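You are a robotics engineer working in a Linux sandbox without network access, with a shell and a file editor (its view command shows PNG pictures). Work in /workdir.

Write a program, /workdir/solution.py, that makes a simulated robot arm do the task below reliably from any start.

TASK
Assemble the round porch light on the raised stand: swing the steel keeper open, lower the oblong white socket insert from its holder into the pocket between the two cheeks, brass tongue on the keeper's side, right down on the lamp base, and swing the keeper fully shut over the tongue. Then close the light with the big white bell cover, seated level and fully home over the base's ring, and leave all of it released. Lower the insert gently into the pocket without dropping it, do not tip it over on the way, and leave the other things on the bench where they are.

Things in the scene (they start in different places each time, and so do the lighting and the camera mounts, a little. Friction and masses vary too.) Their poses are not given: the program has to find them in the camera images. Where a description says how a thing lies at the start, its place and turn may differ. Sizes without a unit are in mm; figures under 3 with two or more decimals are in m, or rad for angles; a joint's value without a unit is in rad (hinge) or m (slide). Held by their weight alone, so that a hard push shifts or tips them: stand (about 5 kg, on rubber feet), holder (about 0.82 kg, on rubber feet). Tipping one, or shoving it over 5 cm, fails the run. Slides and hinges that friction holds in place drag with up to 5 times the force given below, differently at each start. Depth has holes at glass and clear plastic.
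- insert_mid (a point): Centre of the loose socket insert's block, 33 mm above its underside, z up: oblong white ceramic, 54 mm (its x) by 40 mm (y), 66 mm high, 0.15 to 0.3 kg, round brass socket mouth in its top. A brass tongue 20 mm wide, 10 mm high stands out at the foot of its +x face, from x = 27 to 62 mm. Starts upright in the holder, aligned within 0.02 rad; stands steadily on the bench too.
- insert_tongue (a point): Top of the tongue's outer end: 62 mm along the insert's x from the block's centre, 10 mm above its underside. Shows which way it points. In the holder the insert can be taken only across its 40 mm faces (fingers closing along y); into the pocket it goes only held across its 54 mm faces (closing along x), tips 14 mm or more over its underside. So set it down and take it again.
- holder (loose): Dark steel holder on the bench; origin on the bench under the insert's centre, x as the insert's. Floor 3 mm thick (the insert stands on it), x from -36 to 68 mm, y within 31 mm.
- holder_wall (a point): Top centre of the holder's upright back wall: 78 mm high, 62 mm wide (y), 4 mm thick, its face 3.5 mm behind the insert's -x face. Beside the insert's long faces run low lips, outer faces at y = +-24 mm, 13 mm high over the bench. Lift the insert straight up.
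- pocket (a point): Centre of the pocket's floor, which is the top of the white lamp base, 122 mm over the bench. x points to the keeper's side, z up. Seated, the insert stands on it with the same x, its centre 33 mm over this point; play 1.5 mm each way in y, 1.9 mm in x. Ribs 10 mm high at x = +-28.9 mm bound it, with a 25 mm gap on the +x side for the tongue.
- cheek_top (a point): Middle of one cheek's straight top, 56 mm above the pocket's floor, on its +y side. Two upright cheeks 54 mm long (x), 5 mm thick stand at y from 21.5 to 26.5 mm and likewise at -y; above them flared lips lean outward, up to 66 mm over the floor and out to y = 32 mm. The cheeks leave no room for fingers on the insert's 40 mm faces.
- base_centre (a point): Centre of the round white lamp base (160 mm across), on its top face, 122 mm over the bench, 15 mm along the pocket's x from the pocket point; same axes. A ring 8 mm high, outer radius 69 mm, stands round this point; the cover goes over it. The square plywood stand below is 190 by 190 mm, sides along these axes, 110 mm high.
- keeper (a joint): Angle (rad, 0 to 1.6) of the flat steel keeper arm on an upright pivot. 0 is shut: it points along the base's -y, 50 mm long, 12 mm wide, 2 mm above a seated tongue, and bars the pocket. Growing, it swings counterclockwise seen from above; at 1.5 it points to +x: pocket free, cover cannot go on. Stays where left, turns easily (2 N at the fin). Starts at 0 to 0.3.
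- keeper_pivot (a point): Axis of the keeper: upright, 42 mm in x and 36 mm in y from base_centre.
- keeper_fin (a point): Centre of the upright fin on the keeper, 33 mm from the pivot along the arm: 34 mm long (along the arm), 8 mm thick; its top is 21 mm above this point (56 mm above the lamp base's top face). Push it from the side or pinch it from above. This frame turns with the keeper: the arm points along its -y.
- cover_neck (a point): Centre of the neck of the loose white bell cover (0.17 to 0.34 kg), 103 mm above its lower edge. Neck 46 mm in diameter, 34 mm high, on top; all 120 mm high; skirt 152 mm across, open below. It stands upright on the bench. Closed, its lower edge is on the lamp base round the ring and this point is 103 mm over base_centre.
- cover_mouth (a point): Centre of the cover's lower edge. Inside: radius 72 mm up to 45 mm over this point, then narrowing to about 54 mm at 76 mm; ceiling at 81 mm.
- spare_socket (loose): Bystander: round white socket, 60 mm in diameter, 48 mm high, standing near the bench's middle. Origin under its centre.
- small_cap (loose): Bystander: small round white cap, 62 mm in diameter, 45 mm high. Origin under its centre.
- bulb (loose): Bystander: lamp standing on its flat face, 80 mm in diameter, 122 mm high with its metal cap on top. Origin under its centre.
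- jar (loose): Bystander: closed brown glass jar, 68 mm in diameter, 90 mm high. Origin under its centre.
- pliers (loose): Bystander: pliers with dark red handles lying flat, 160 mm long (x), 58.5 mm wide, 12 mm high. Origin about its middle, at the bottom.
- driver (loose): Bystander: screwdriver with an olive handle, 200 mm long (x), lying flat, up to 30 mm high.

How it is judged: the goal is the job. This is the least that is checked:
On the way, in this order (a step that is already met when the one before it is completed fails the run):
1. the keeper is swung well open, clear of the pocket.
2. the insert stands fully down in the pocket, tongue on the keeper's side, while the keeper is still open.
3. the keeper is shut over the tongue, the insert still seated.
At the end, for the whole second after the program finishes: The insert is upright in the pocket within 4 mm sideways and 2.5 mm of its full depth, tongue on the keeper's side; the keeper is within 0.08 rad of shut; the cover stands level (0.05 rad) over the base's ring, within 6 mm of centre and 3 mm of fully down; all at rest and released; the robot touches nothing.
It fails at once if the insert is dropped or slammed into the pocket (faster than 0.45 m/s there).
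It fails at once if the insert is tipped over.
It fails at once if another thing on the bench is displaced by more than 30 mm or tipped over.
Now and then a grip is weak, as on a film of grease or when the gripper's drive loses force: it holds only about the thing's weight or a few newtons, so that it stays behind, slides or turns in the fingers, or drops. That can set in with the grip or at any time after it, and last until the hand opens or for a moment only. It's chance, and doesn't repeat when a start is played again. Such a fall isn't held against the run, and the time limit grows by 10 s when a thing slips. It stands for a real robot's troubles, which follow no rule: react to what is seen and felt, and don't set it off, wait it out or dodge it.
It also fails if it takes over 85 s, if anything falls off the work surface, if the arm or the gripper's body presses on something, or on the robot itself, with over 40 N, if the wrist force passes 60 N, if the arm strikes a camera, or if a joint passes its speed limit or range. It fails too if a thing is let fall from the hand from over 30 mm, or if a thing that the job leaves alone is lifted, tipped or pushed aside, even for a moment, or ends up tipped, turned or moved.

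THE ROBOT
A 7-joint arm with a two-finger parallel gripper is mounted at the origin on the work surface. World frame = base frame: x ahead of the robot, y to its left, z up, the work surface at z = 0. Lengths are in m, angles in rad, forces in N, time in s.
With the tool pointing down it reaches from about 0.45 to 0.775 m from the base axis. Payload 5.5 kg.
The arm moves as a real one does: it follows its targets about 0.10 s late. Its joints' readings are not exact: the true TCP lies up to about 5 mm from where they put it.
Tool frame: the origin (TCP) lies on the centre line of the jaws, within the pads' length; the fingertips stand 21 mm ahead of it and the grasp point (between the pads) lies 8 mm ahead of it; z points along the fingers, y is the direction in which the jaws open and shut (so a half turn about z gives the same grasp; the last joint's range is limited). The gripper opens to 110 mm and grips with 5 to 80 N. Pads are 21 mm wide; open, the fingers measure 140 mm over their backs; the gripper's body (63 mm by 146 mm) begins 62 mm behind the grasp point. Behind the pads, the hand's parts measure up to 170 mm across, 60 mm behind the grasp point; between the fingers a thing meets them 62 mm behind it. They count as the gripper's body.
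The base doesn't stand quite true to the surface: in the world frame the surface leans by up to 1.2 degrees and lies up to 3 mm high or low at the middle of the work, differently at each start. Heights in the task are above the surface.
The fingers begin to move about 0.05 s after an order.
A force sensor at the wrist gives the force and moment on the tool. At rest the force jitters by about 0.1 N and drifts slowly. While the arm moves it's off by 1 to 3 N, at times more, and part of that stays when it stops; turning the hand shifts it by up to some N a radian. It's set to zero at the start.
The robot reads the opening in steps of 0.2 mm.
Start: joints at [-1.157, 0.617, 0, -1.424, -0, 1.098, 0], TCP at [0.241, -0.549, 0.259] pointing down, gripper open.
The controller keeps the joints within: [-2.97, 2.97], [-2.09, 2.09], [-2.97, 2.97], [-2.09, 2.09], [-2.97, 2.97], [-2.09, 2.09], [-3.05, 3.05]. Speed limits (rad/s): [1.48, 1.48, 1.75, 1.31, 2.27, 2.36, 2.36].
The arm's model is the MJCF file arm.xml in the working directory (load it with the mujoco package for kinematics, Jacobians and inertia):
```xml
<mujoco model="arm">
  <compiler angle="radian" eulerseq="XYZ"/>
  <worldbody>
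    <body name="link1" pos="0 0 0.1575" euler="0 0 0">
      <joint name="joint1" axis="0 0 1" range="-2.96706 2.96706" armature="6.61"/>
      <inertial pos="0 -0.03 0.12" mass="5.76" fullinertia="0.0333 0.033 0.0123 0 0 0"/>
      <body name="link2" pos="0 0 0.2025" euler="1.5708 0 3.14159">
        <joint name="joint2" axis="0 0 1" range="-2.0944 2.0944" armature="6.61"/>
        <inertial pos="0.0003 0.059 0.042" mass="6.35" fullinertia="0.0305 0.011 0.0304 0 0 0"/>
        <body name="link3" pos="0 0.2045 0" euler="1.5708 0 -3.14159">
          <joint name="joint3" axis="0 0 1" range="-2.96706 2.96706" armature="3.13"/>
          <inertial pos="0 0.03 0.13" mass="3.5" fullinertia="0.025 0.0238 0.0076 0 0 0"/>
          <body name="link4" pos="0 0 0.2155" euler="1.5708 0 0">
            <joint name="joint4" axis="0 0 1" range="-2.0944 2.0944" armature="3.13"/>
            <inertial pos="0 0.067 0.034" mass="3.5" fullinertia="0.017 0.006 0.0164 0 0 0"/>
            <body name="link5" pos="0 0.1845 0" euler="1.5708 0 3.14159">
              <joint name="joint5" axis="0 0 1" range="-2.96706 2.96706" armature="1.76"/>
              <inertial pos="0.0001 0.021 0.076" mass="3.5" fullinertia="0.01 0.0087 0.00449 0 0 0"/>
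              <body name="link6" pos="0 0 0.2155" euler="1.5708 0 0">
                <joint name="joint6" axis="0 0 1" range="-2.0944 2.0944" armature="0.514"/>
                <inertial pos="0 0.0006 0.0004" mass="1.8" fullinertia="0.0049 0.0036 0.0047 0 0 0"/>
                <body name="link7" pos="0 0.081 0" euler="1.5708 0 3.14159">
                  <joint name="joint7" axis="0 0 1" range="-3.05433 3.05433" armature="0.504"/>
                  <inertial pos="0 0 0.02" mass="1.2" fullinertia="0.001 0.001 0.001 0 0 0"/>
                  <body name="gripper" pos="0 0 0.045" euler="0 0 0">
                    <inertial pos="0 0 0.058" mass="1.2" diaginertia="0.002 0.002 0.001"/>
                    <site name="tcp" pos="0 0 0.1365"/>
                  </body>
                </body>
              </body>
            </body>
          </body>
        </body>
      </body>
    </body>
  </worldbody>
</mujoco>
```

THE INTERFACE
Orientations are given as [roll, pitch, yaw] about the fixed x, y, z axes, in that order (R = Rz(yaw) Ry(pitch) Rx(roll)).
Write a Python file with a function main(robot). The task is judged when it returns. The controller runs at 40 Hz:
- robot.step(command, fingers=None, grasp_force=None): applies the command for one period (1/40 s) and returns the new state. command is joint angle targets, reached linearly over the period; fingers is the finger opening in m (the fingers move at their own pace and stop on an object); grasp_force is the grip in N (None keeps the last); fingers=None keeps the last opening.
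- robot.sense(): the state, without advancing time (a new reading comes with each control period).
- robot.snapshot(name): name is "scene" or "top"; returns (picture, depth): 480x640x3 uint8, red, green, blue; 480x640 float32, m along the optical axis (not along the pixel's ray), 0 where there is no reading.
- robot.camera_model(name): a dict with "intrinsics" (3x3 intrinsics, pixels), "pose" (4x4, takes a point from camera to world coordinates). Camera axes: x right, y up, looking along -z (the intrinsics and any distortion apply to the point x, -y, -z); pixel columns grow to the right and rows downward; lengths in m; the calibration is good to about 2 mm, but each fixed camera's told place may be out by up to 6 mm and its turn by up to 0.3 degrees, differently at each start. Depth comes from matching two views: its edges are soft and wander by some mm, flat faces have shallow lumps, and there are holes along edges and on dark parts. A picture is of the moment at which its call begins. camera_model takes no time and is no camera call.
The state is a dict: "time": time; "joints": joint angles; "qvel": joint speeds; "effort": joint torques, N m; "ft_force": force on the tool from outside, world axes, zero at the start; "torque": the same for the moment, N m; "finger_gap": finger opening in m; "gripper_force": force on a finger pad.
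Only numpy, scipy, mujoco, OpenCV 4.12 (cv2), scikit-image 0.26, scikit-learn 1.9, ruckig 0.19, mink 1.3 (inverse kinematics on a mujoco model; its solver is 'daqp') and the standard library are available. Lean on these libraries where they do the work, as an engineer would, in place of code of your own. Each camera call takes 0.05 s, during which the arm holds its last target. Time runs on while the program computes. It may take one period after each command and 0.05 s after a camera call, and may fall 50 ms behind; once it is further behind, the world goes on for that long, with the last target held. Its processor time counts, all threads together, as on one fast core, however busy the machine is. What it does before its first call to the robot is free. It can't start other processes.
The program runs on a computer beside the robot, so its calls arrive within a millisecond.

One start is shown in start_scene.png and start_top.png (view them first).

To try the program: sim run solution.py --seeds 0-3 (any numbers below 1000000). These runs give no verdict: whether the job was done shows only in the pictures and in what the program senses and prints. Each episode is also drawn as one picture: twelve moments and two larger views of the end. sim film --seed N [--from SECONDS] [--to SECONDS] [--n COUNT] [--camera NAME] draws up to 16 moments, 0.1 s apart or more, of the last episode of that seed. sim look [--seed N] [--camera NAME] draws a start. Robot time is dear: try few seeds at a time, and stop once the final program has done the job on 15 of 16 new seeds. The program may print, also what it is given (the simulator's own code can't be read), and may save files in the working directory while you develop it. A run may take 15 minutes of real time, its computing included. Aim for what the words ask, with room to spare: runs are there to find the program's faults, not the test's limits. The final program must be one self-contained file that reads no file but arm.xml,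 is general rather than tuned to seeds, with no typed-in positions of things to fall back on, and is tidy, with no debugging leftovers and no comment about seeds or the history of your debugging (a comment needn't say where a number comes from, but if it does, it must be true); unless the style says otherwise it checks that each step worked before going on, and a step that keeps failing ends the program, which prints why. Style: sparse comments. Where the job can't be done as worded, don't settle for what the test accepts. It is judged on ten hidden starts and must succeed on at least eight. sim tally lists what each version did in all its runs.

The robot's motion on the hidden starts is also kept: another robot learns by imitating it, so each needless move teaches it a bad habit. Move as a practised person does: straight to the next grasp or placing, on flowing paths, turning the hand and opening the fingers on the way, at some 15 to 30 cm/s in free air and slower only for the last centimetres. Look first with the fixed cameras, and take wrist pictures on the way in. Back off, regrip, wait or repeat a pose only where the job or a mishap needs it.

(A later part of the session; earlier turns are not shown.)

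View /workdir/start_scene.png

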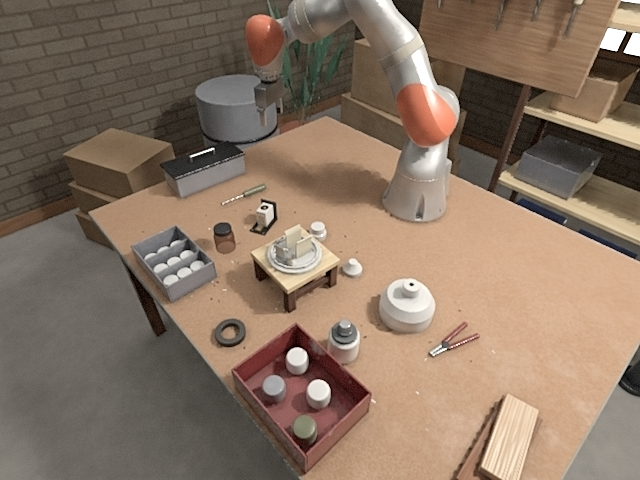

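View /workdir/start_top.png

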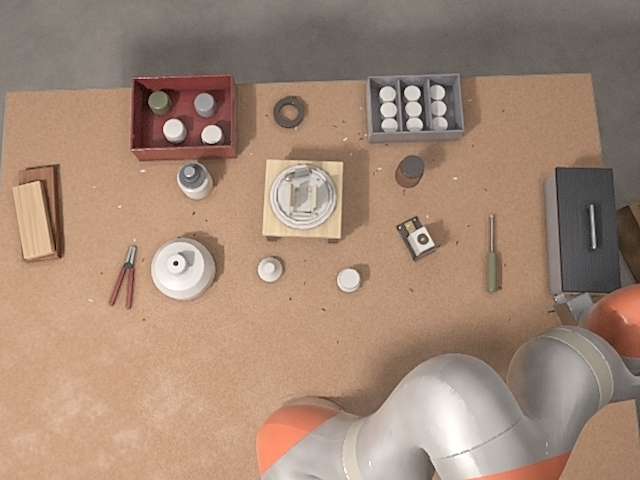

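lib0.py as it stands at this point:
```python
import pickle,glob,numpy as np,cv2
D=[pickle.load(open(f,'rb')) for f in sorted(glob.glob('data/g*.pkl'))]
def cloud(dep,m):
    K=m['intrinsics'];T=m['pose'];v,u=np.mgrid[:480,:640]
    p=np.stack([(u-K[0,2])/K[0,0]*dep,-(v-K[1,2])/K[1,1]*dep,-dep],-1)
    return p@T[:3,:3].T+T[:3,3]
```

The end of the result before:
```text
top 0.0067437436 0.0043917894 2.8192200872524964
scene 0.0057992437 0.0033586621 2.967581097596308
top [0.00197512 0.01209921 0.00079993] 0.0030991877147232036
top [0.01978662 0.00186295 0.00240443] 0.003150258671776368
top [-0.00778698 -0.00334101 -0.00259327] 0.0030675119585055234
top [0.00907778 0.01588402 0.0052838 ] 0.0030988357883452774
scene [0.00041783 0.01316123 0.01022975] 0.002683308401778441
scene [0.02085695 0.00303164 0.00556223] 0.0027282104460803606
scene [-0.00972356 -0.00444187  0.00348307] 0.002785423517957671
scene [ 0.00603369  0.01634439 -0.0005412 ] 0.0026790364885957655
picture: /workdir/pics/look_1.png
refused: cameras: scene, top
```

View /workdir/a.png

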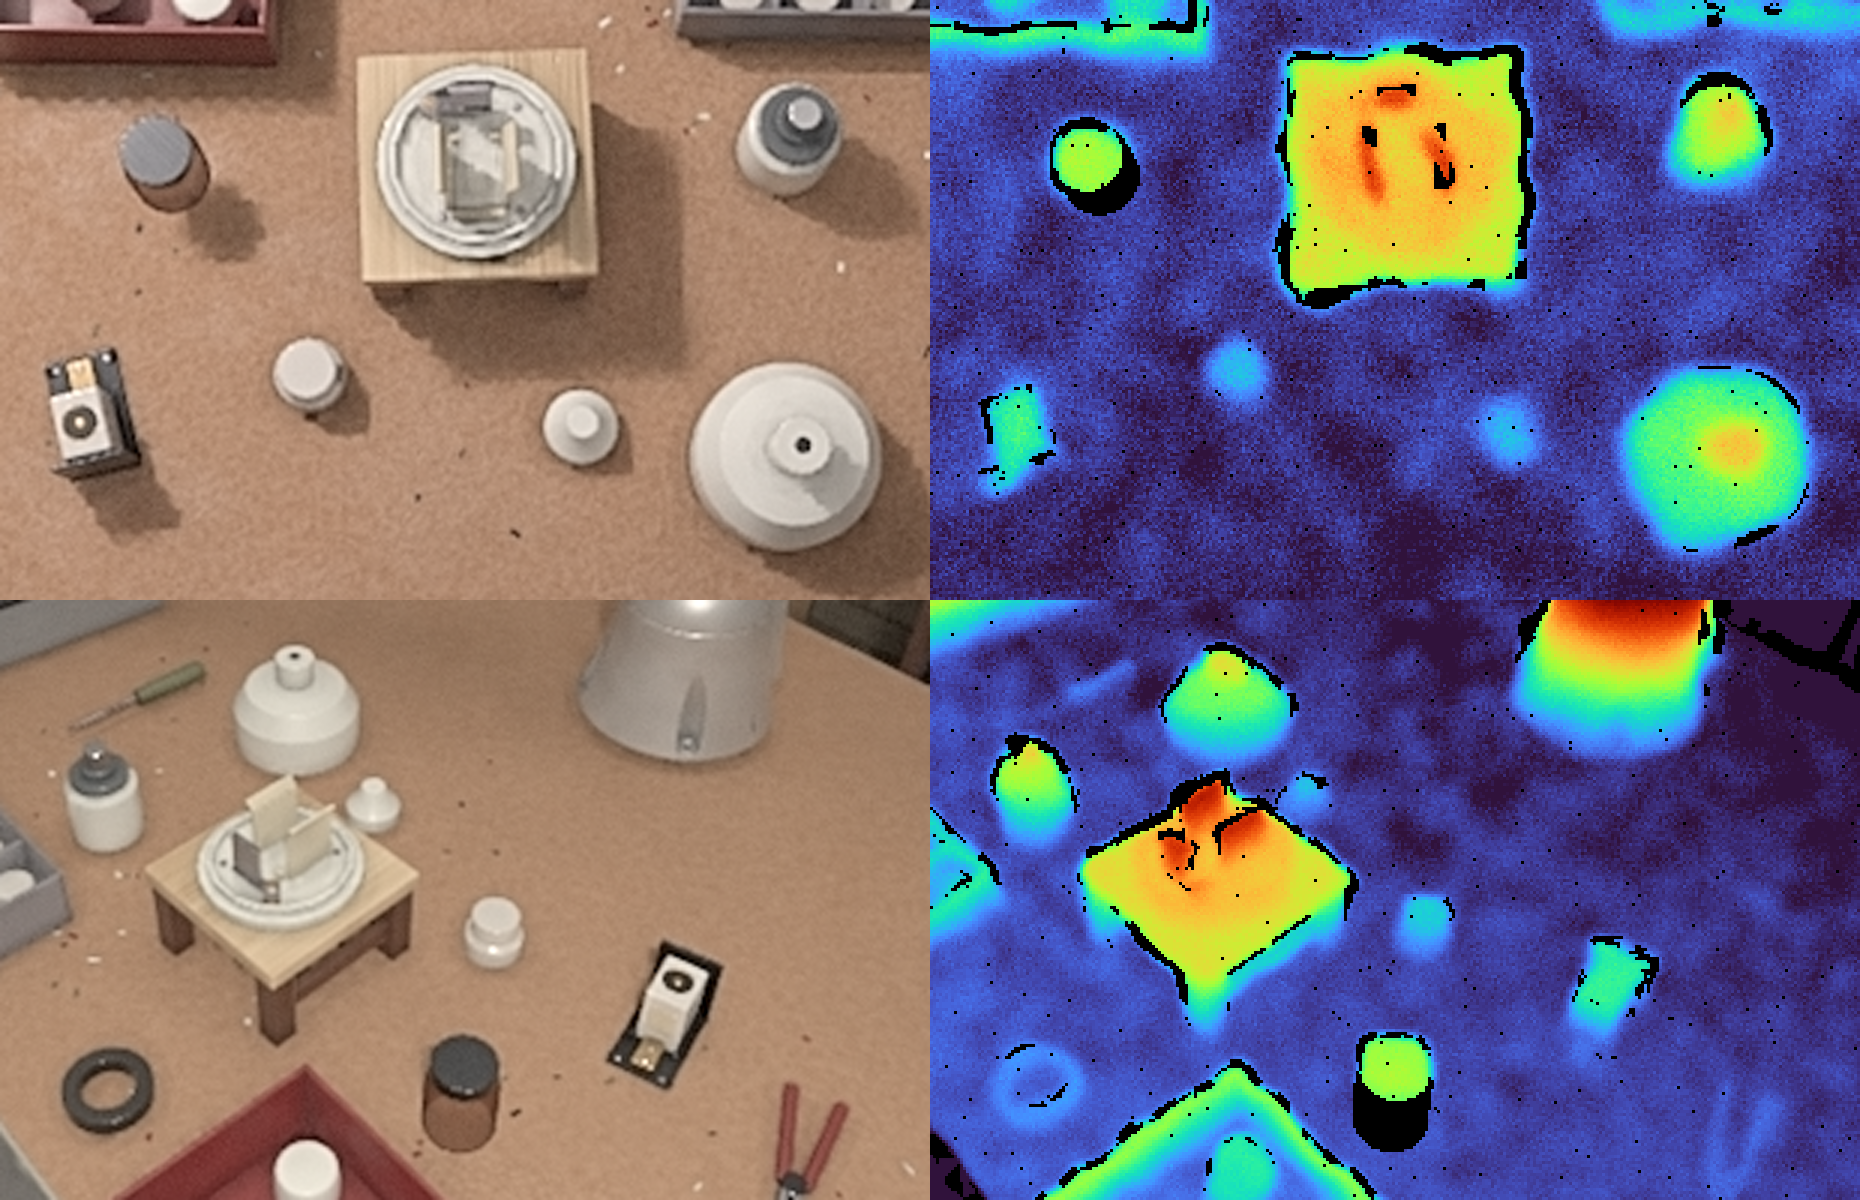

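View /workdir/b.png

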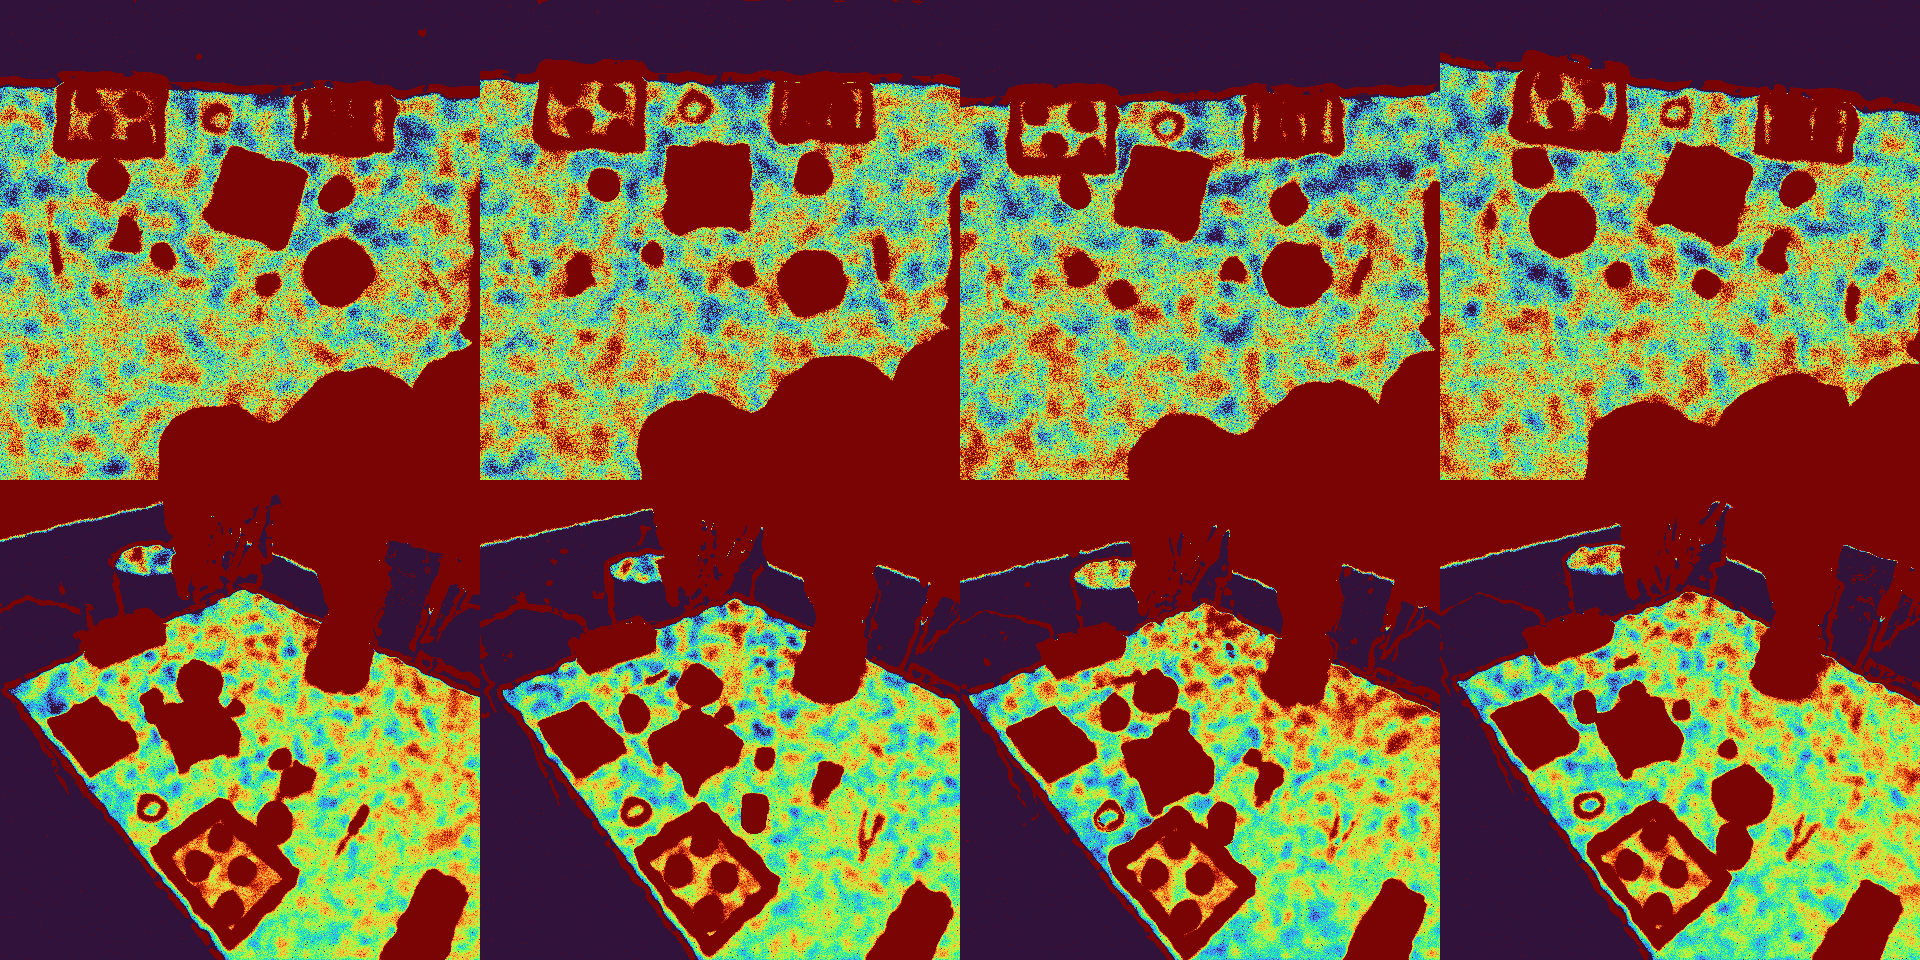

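```bash
cd /workdir; cat > v3.py <<'E'
from lib0 import *
from scipy import ndimage as ni
rows=[]
for d in D[:6]:
    im=np.mean([a[0] for a in d['top']],0).astype('u1');dep=d['top'][0][1];P=cloud(dep,d['top_m'])
    m=(dep>0)&(P[...,2]>.09)&(P[...,2]<.2)&(abs(P[...,1])<.25)&(P[...,0]>.5)
    l,n=ni.label(m);k=np.argmax(np.bincount(l[m]));c=P[l==k].mean(0)
    r=[]
    for n in('top','scene'):
        im=np.mean([a[0] for a in d[n]],0).astype('u1')
        T=d[n+'_m']['pose'];K=d[n+'_m']['intrinsics'];p=(c-T[:3,3])@T[:3,:3];u=int(K[0,2]+K[0,0]*p[0]/-p[2]);v=int(K[1,2]+K[0,0]*p[1]/p[2])
        r.append(cv2.resize(im[v-50:v+50,u-50:u+50,::-1],(600,600),interpolation=cv2.INTER_LANCZOS4))
    rows.append(np.vstack(r))
cv2.imwrite('a.png',np.hstack(rows[:3]));cv2.imwrite('b.png',np.hstack(rows[3:]))
r=[]
for d in D[:4]:
  c=[]
  for n in('top','scene'):
        cc=np.array([.241,-.549,.32])
        im=np.mean([a[0] for a in d[n]],0).astype('u1')
        T=d[n+'_m']['pose'];K=d[n+'_m']['intrinsics'];p=(cc-T[:3,3])@T[:3,:3];u=int(K[0,2]+K[0,0]*p[0]/-p[2]);v=int(K[1,2]+K[0,0]*p[1]/p[2])
        c.append(cv2.resize(im[v-40:v+40,u-40:u+40,::-1],(480,480),interpolation=cv2.INTER_LANCZOS4))
  r.append(np.vstack(c))
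cv2.imwrite('c.png',np.hstack(r))
E
python v3.py
```

View /workdir/a.png

View /workdir/c.png

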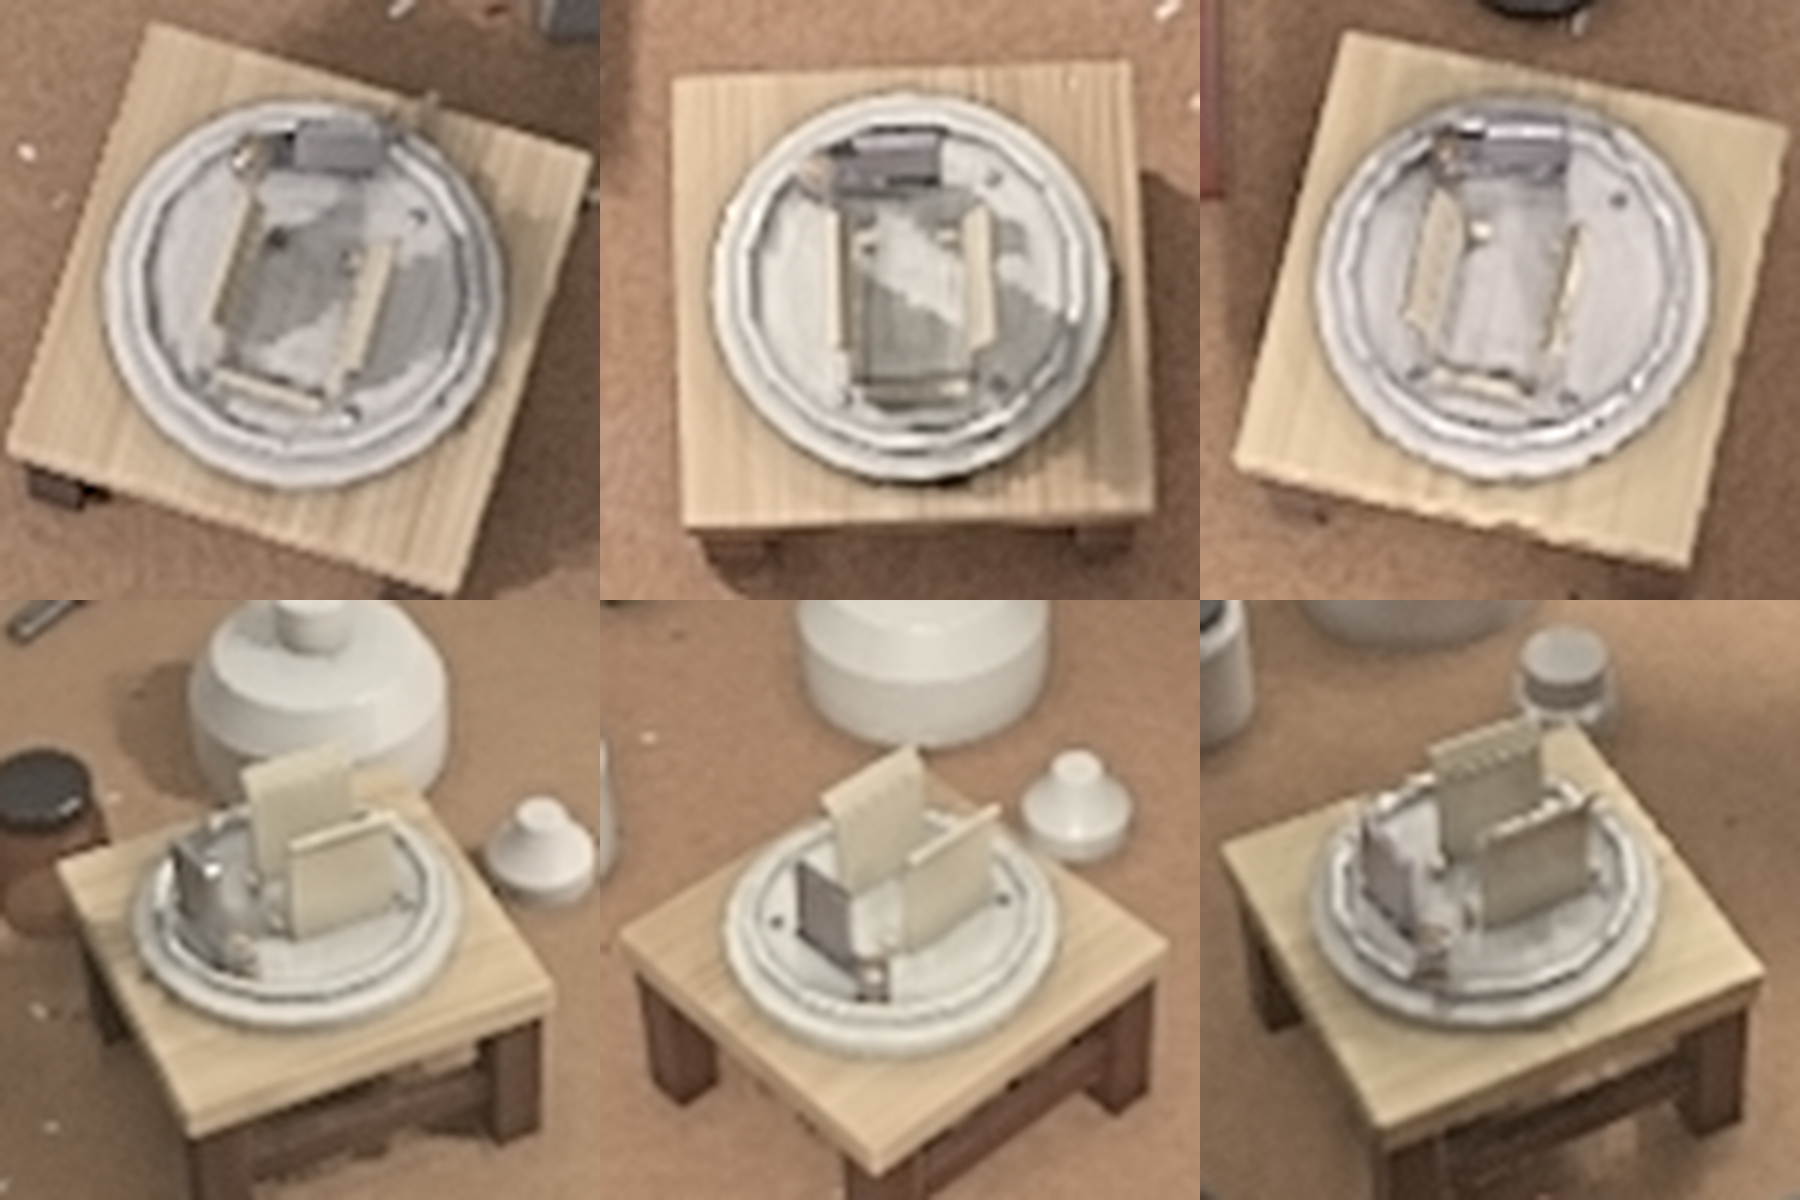

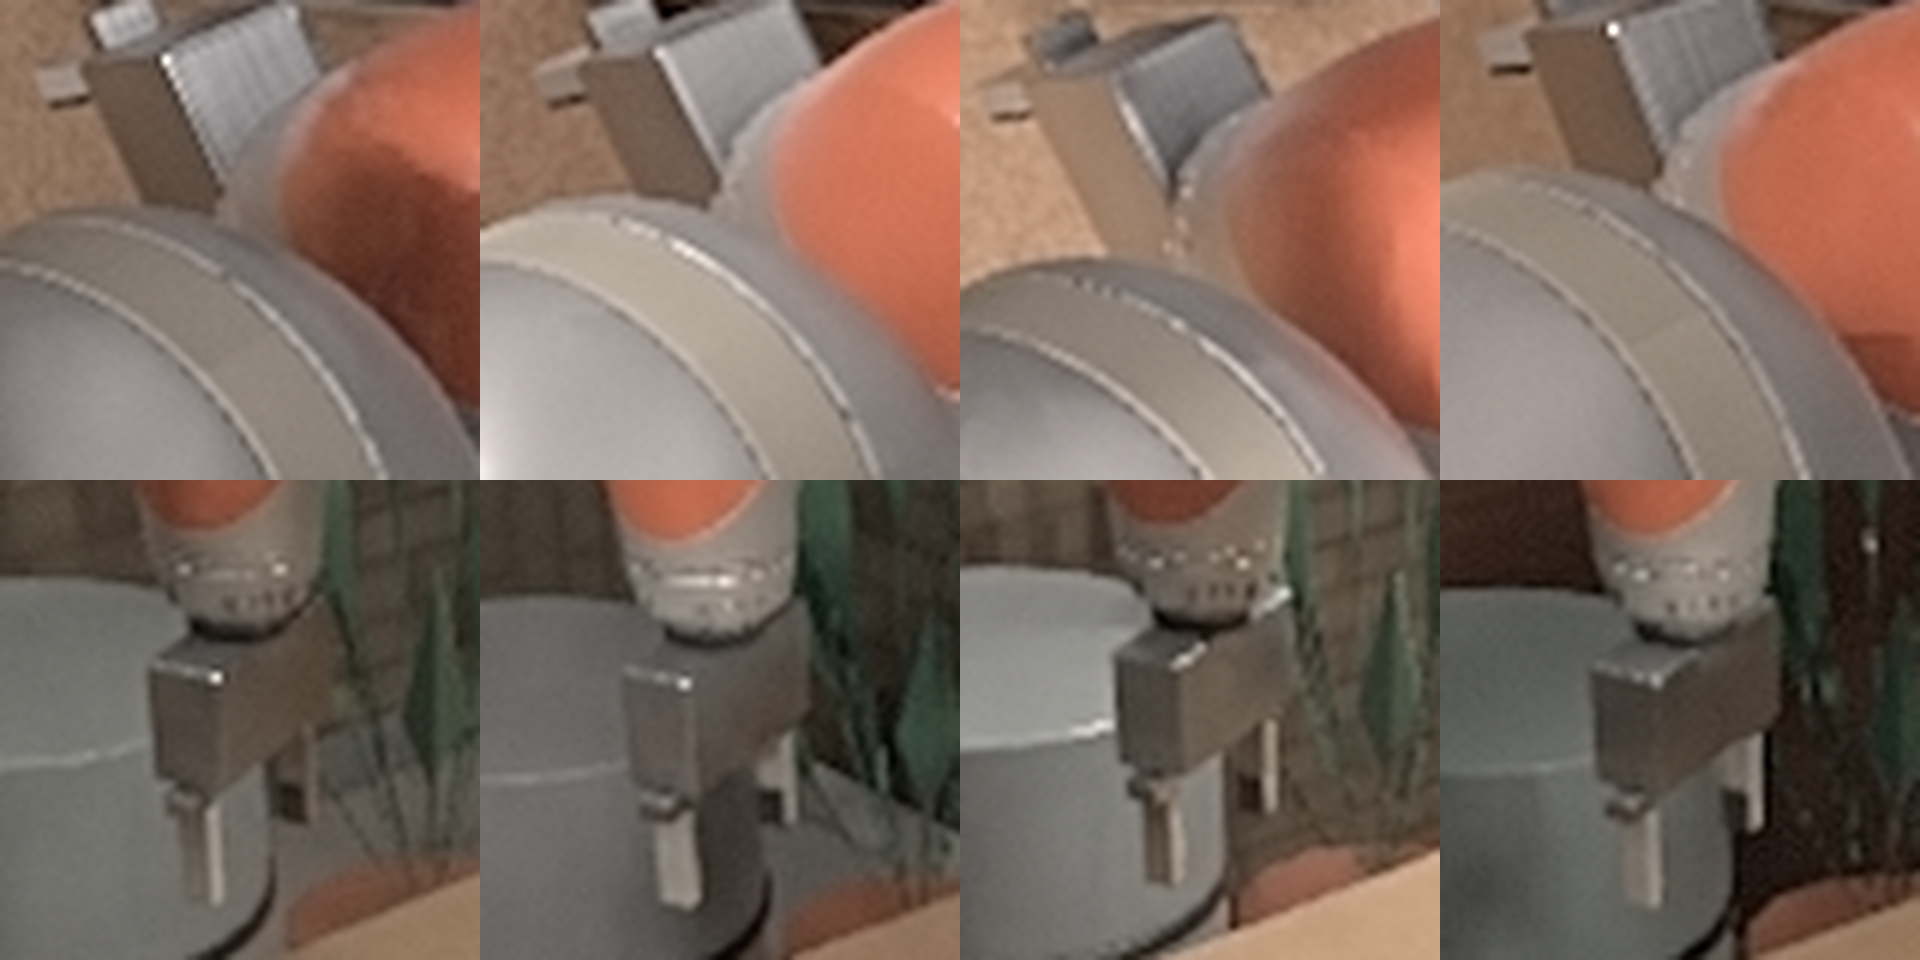

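```bash
cd /workdir; cat > v4.py <<'E'
from lib0 import *
from scipy import ndimage as ni
uv=[(209,232),(180,270),(200,264),(415,245),(398,258),(416,266),(197,266),(452,273),(199,248),(412,291),(228,235),(180,277)]
r=[];r2=[]
for d,(u,v) in zip(D,uv):
    im=d['top'][0][0]
    r.append(cv2.resize(im[v-32:v+32,u-32:u+32,::-1],(320,320),interpolation=cv2.INTER_LANCZOS4))
    dep=d['top'][0][1].copy();dep[:]=np.median(dep[v-3:v+3,u-3:u+3]);c=cloud(dep,d['top_m'])[v,u]
    n='scene';im=d[n][0][0]
    T=d[n+'_m']['pose'];K=d[n+'_m']['intrinsics'];p=(c-T[:3,3])@T[:3,:3];u=int(K[0,2]+K[0,0]*p[0]/-p[2]);v=int(K[1,2]+K[0,0]*p[1]/p[2])
    r2.append(cv2.resize(im[v-32:v+32,u-32:u+32,::-1],(320,320),interpolation=cv2.INTER_LANCZOS4))
    print(c.round(3))
cv2.imwrite('a.png',np.vstack([np.hstack(r[:6]),np.hstack(r2[:6]),np.hstack(r[6:]),np.hstack(r2[6:])]))
E
python v4.py
```

View /workdir/a.png

```text
[0.531 0.237 0.066]
[0.413 0.297 0.071]
[0.484 0.253 0.057]
[ 0.525 -0.242  0.073]
[ 0.458 -0.225  0.066]
[ 0.467 -0.276  0.07 ]
[0.45  0.268 0.071]
[ 0.471 -0.346  0.065]
[0.497 0.252 0.077]
[ 0.432 -0.258  0.057]
[0.502 0.211 0.067]
[0.408 0.325 0.081]
```

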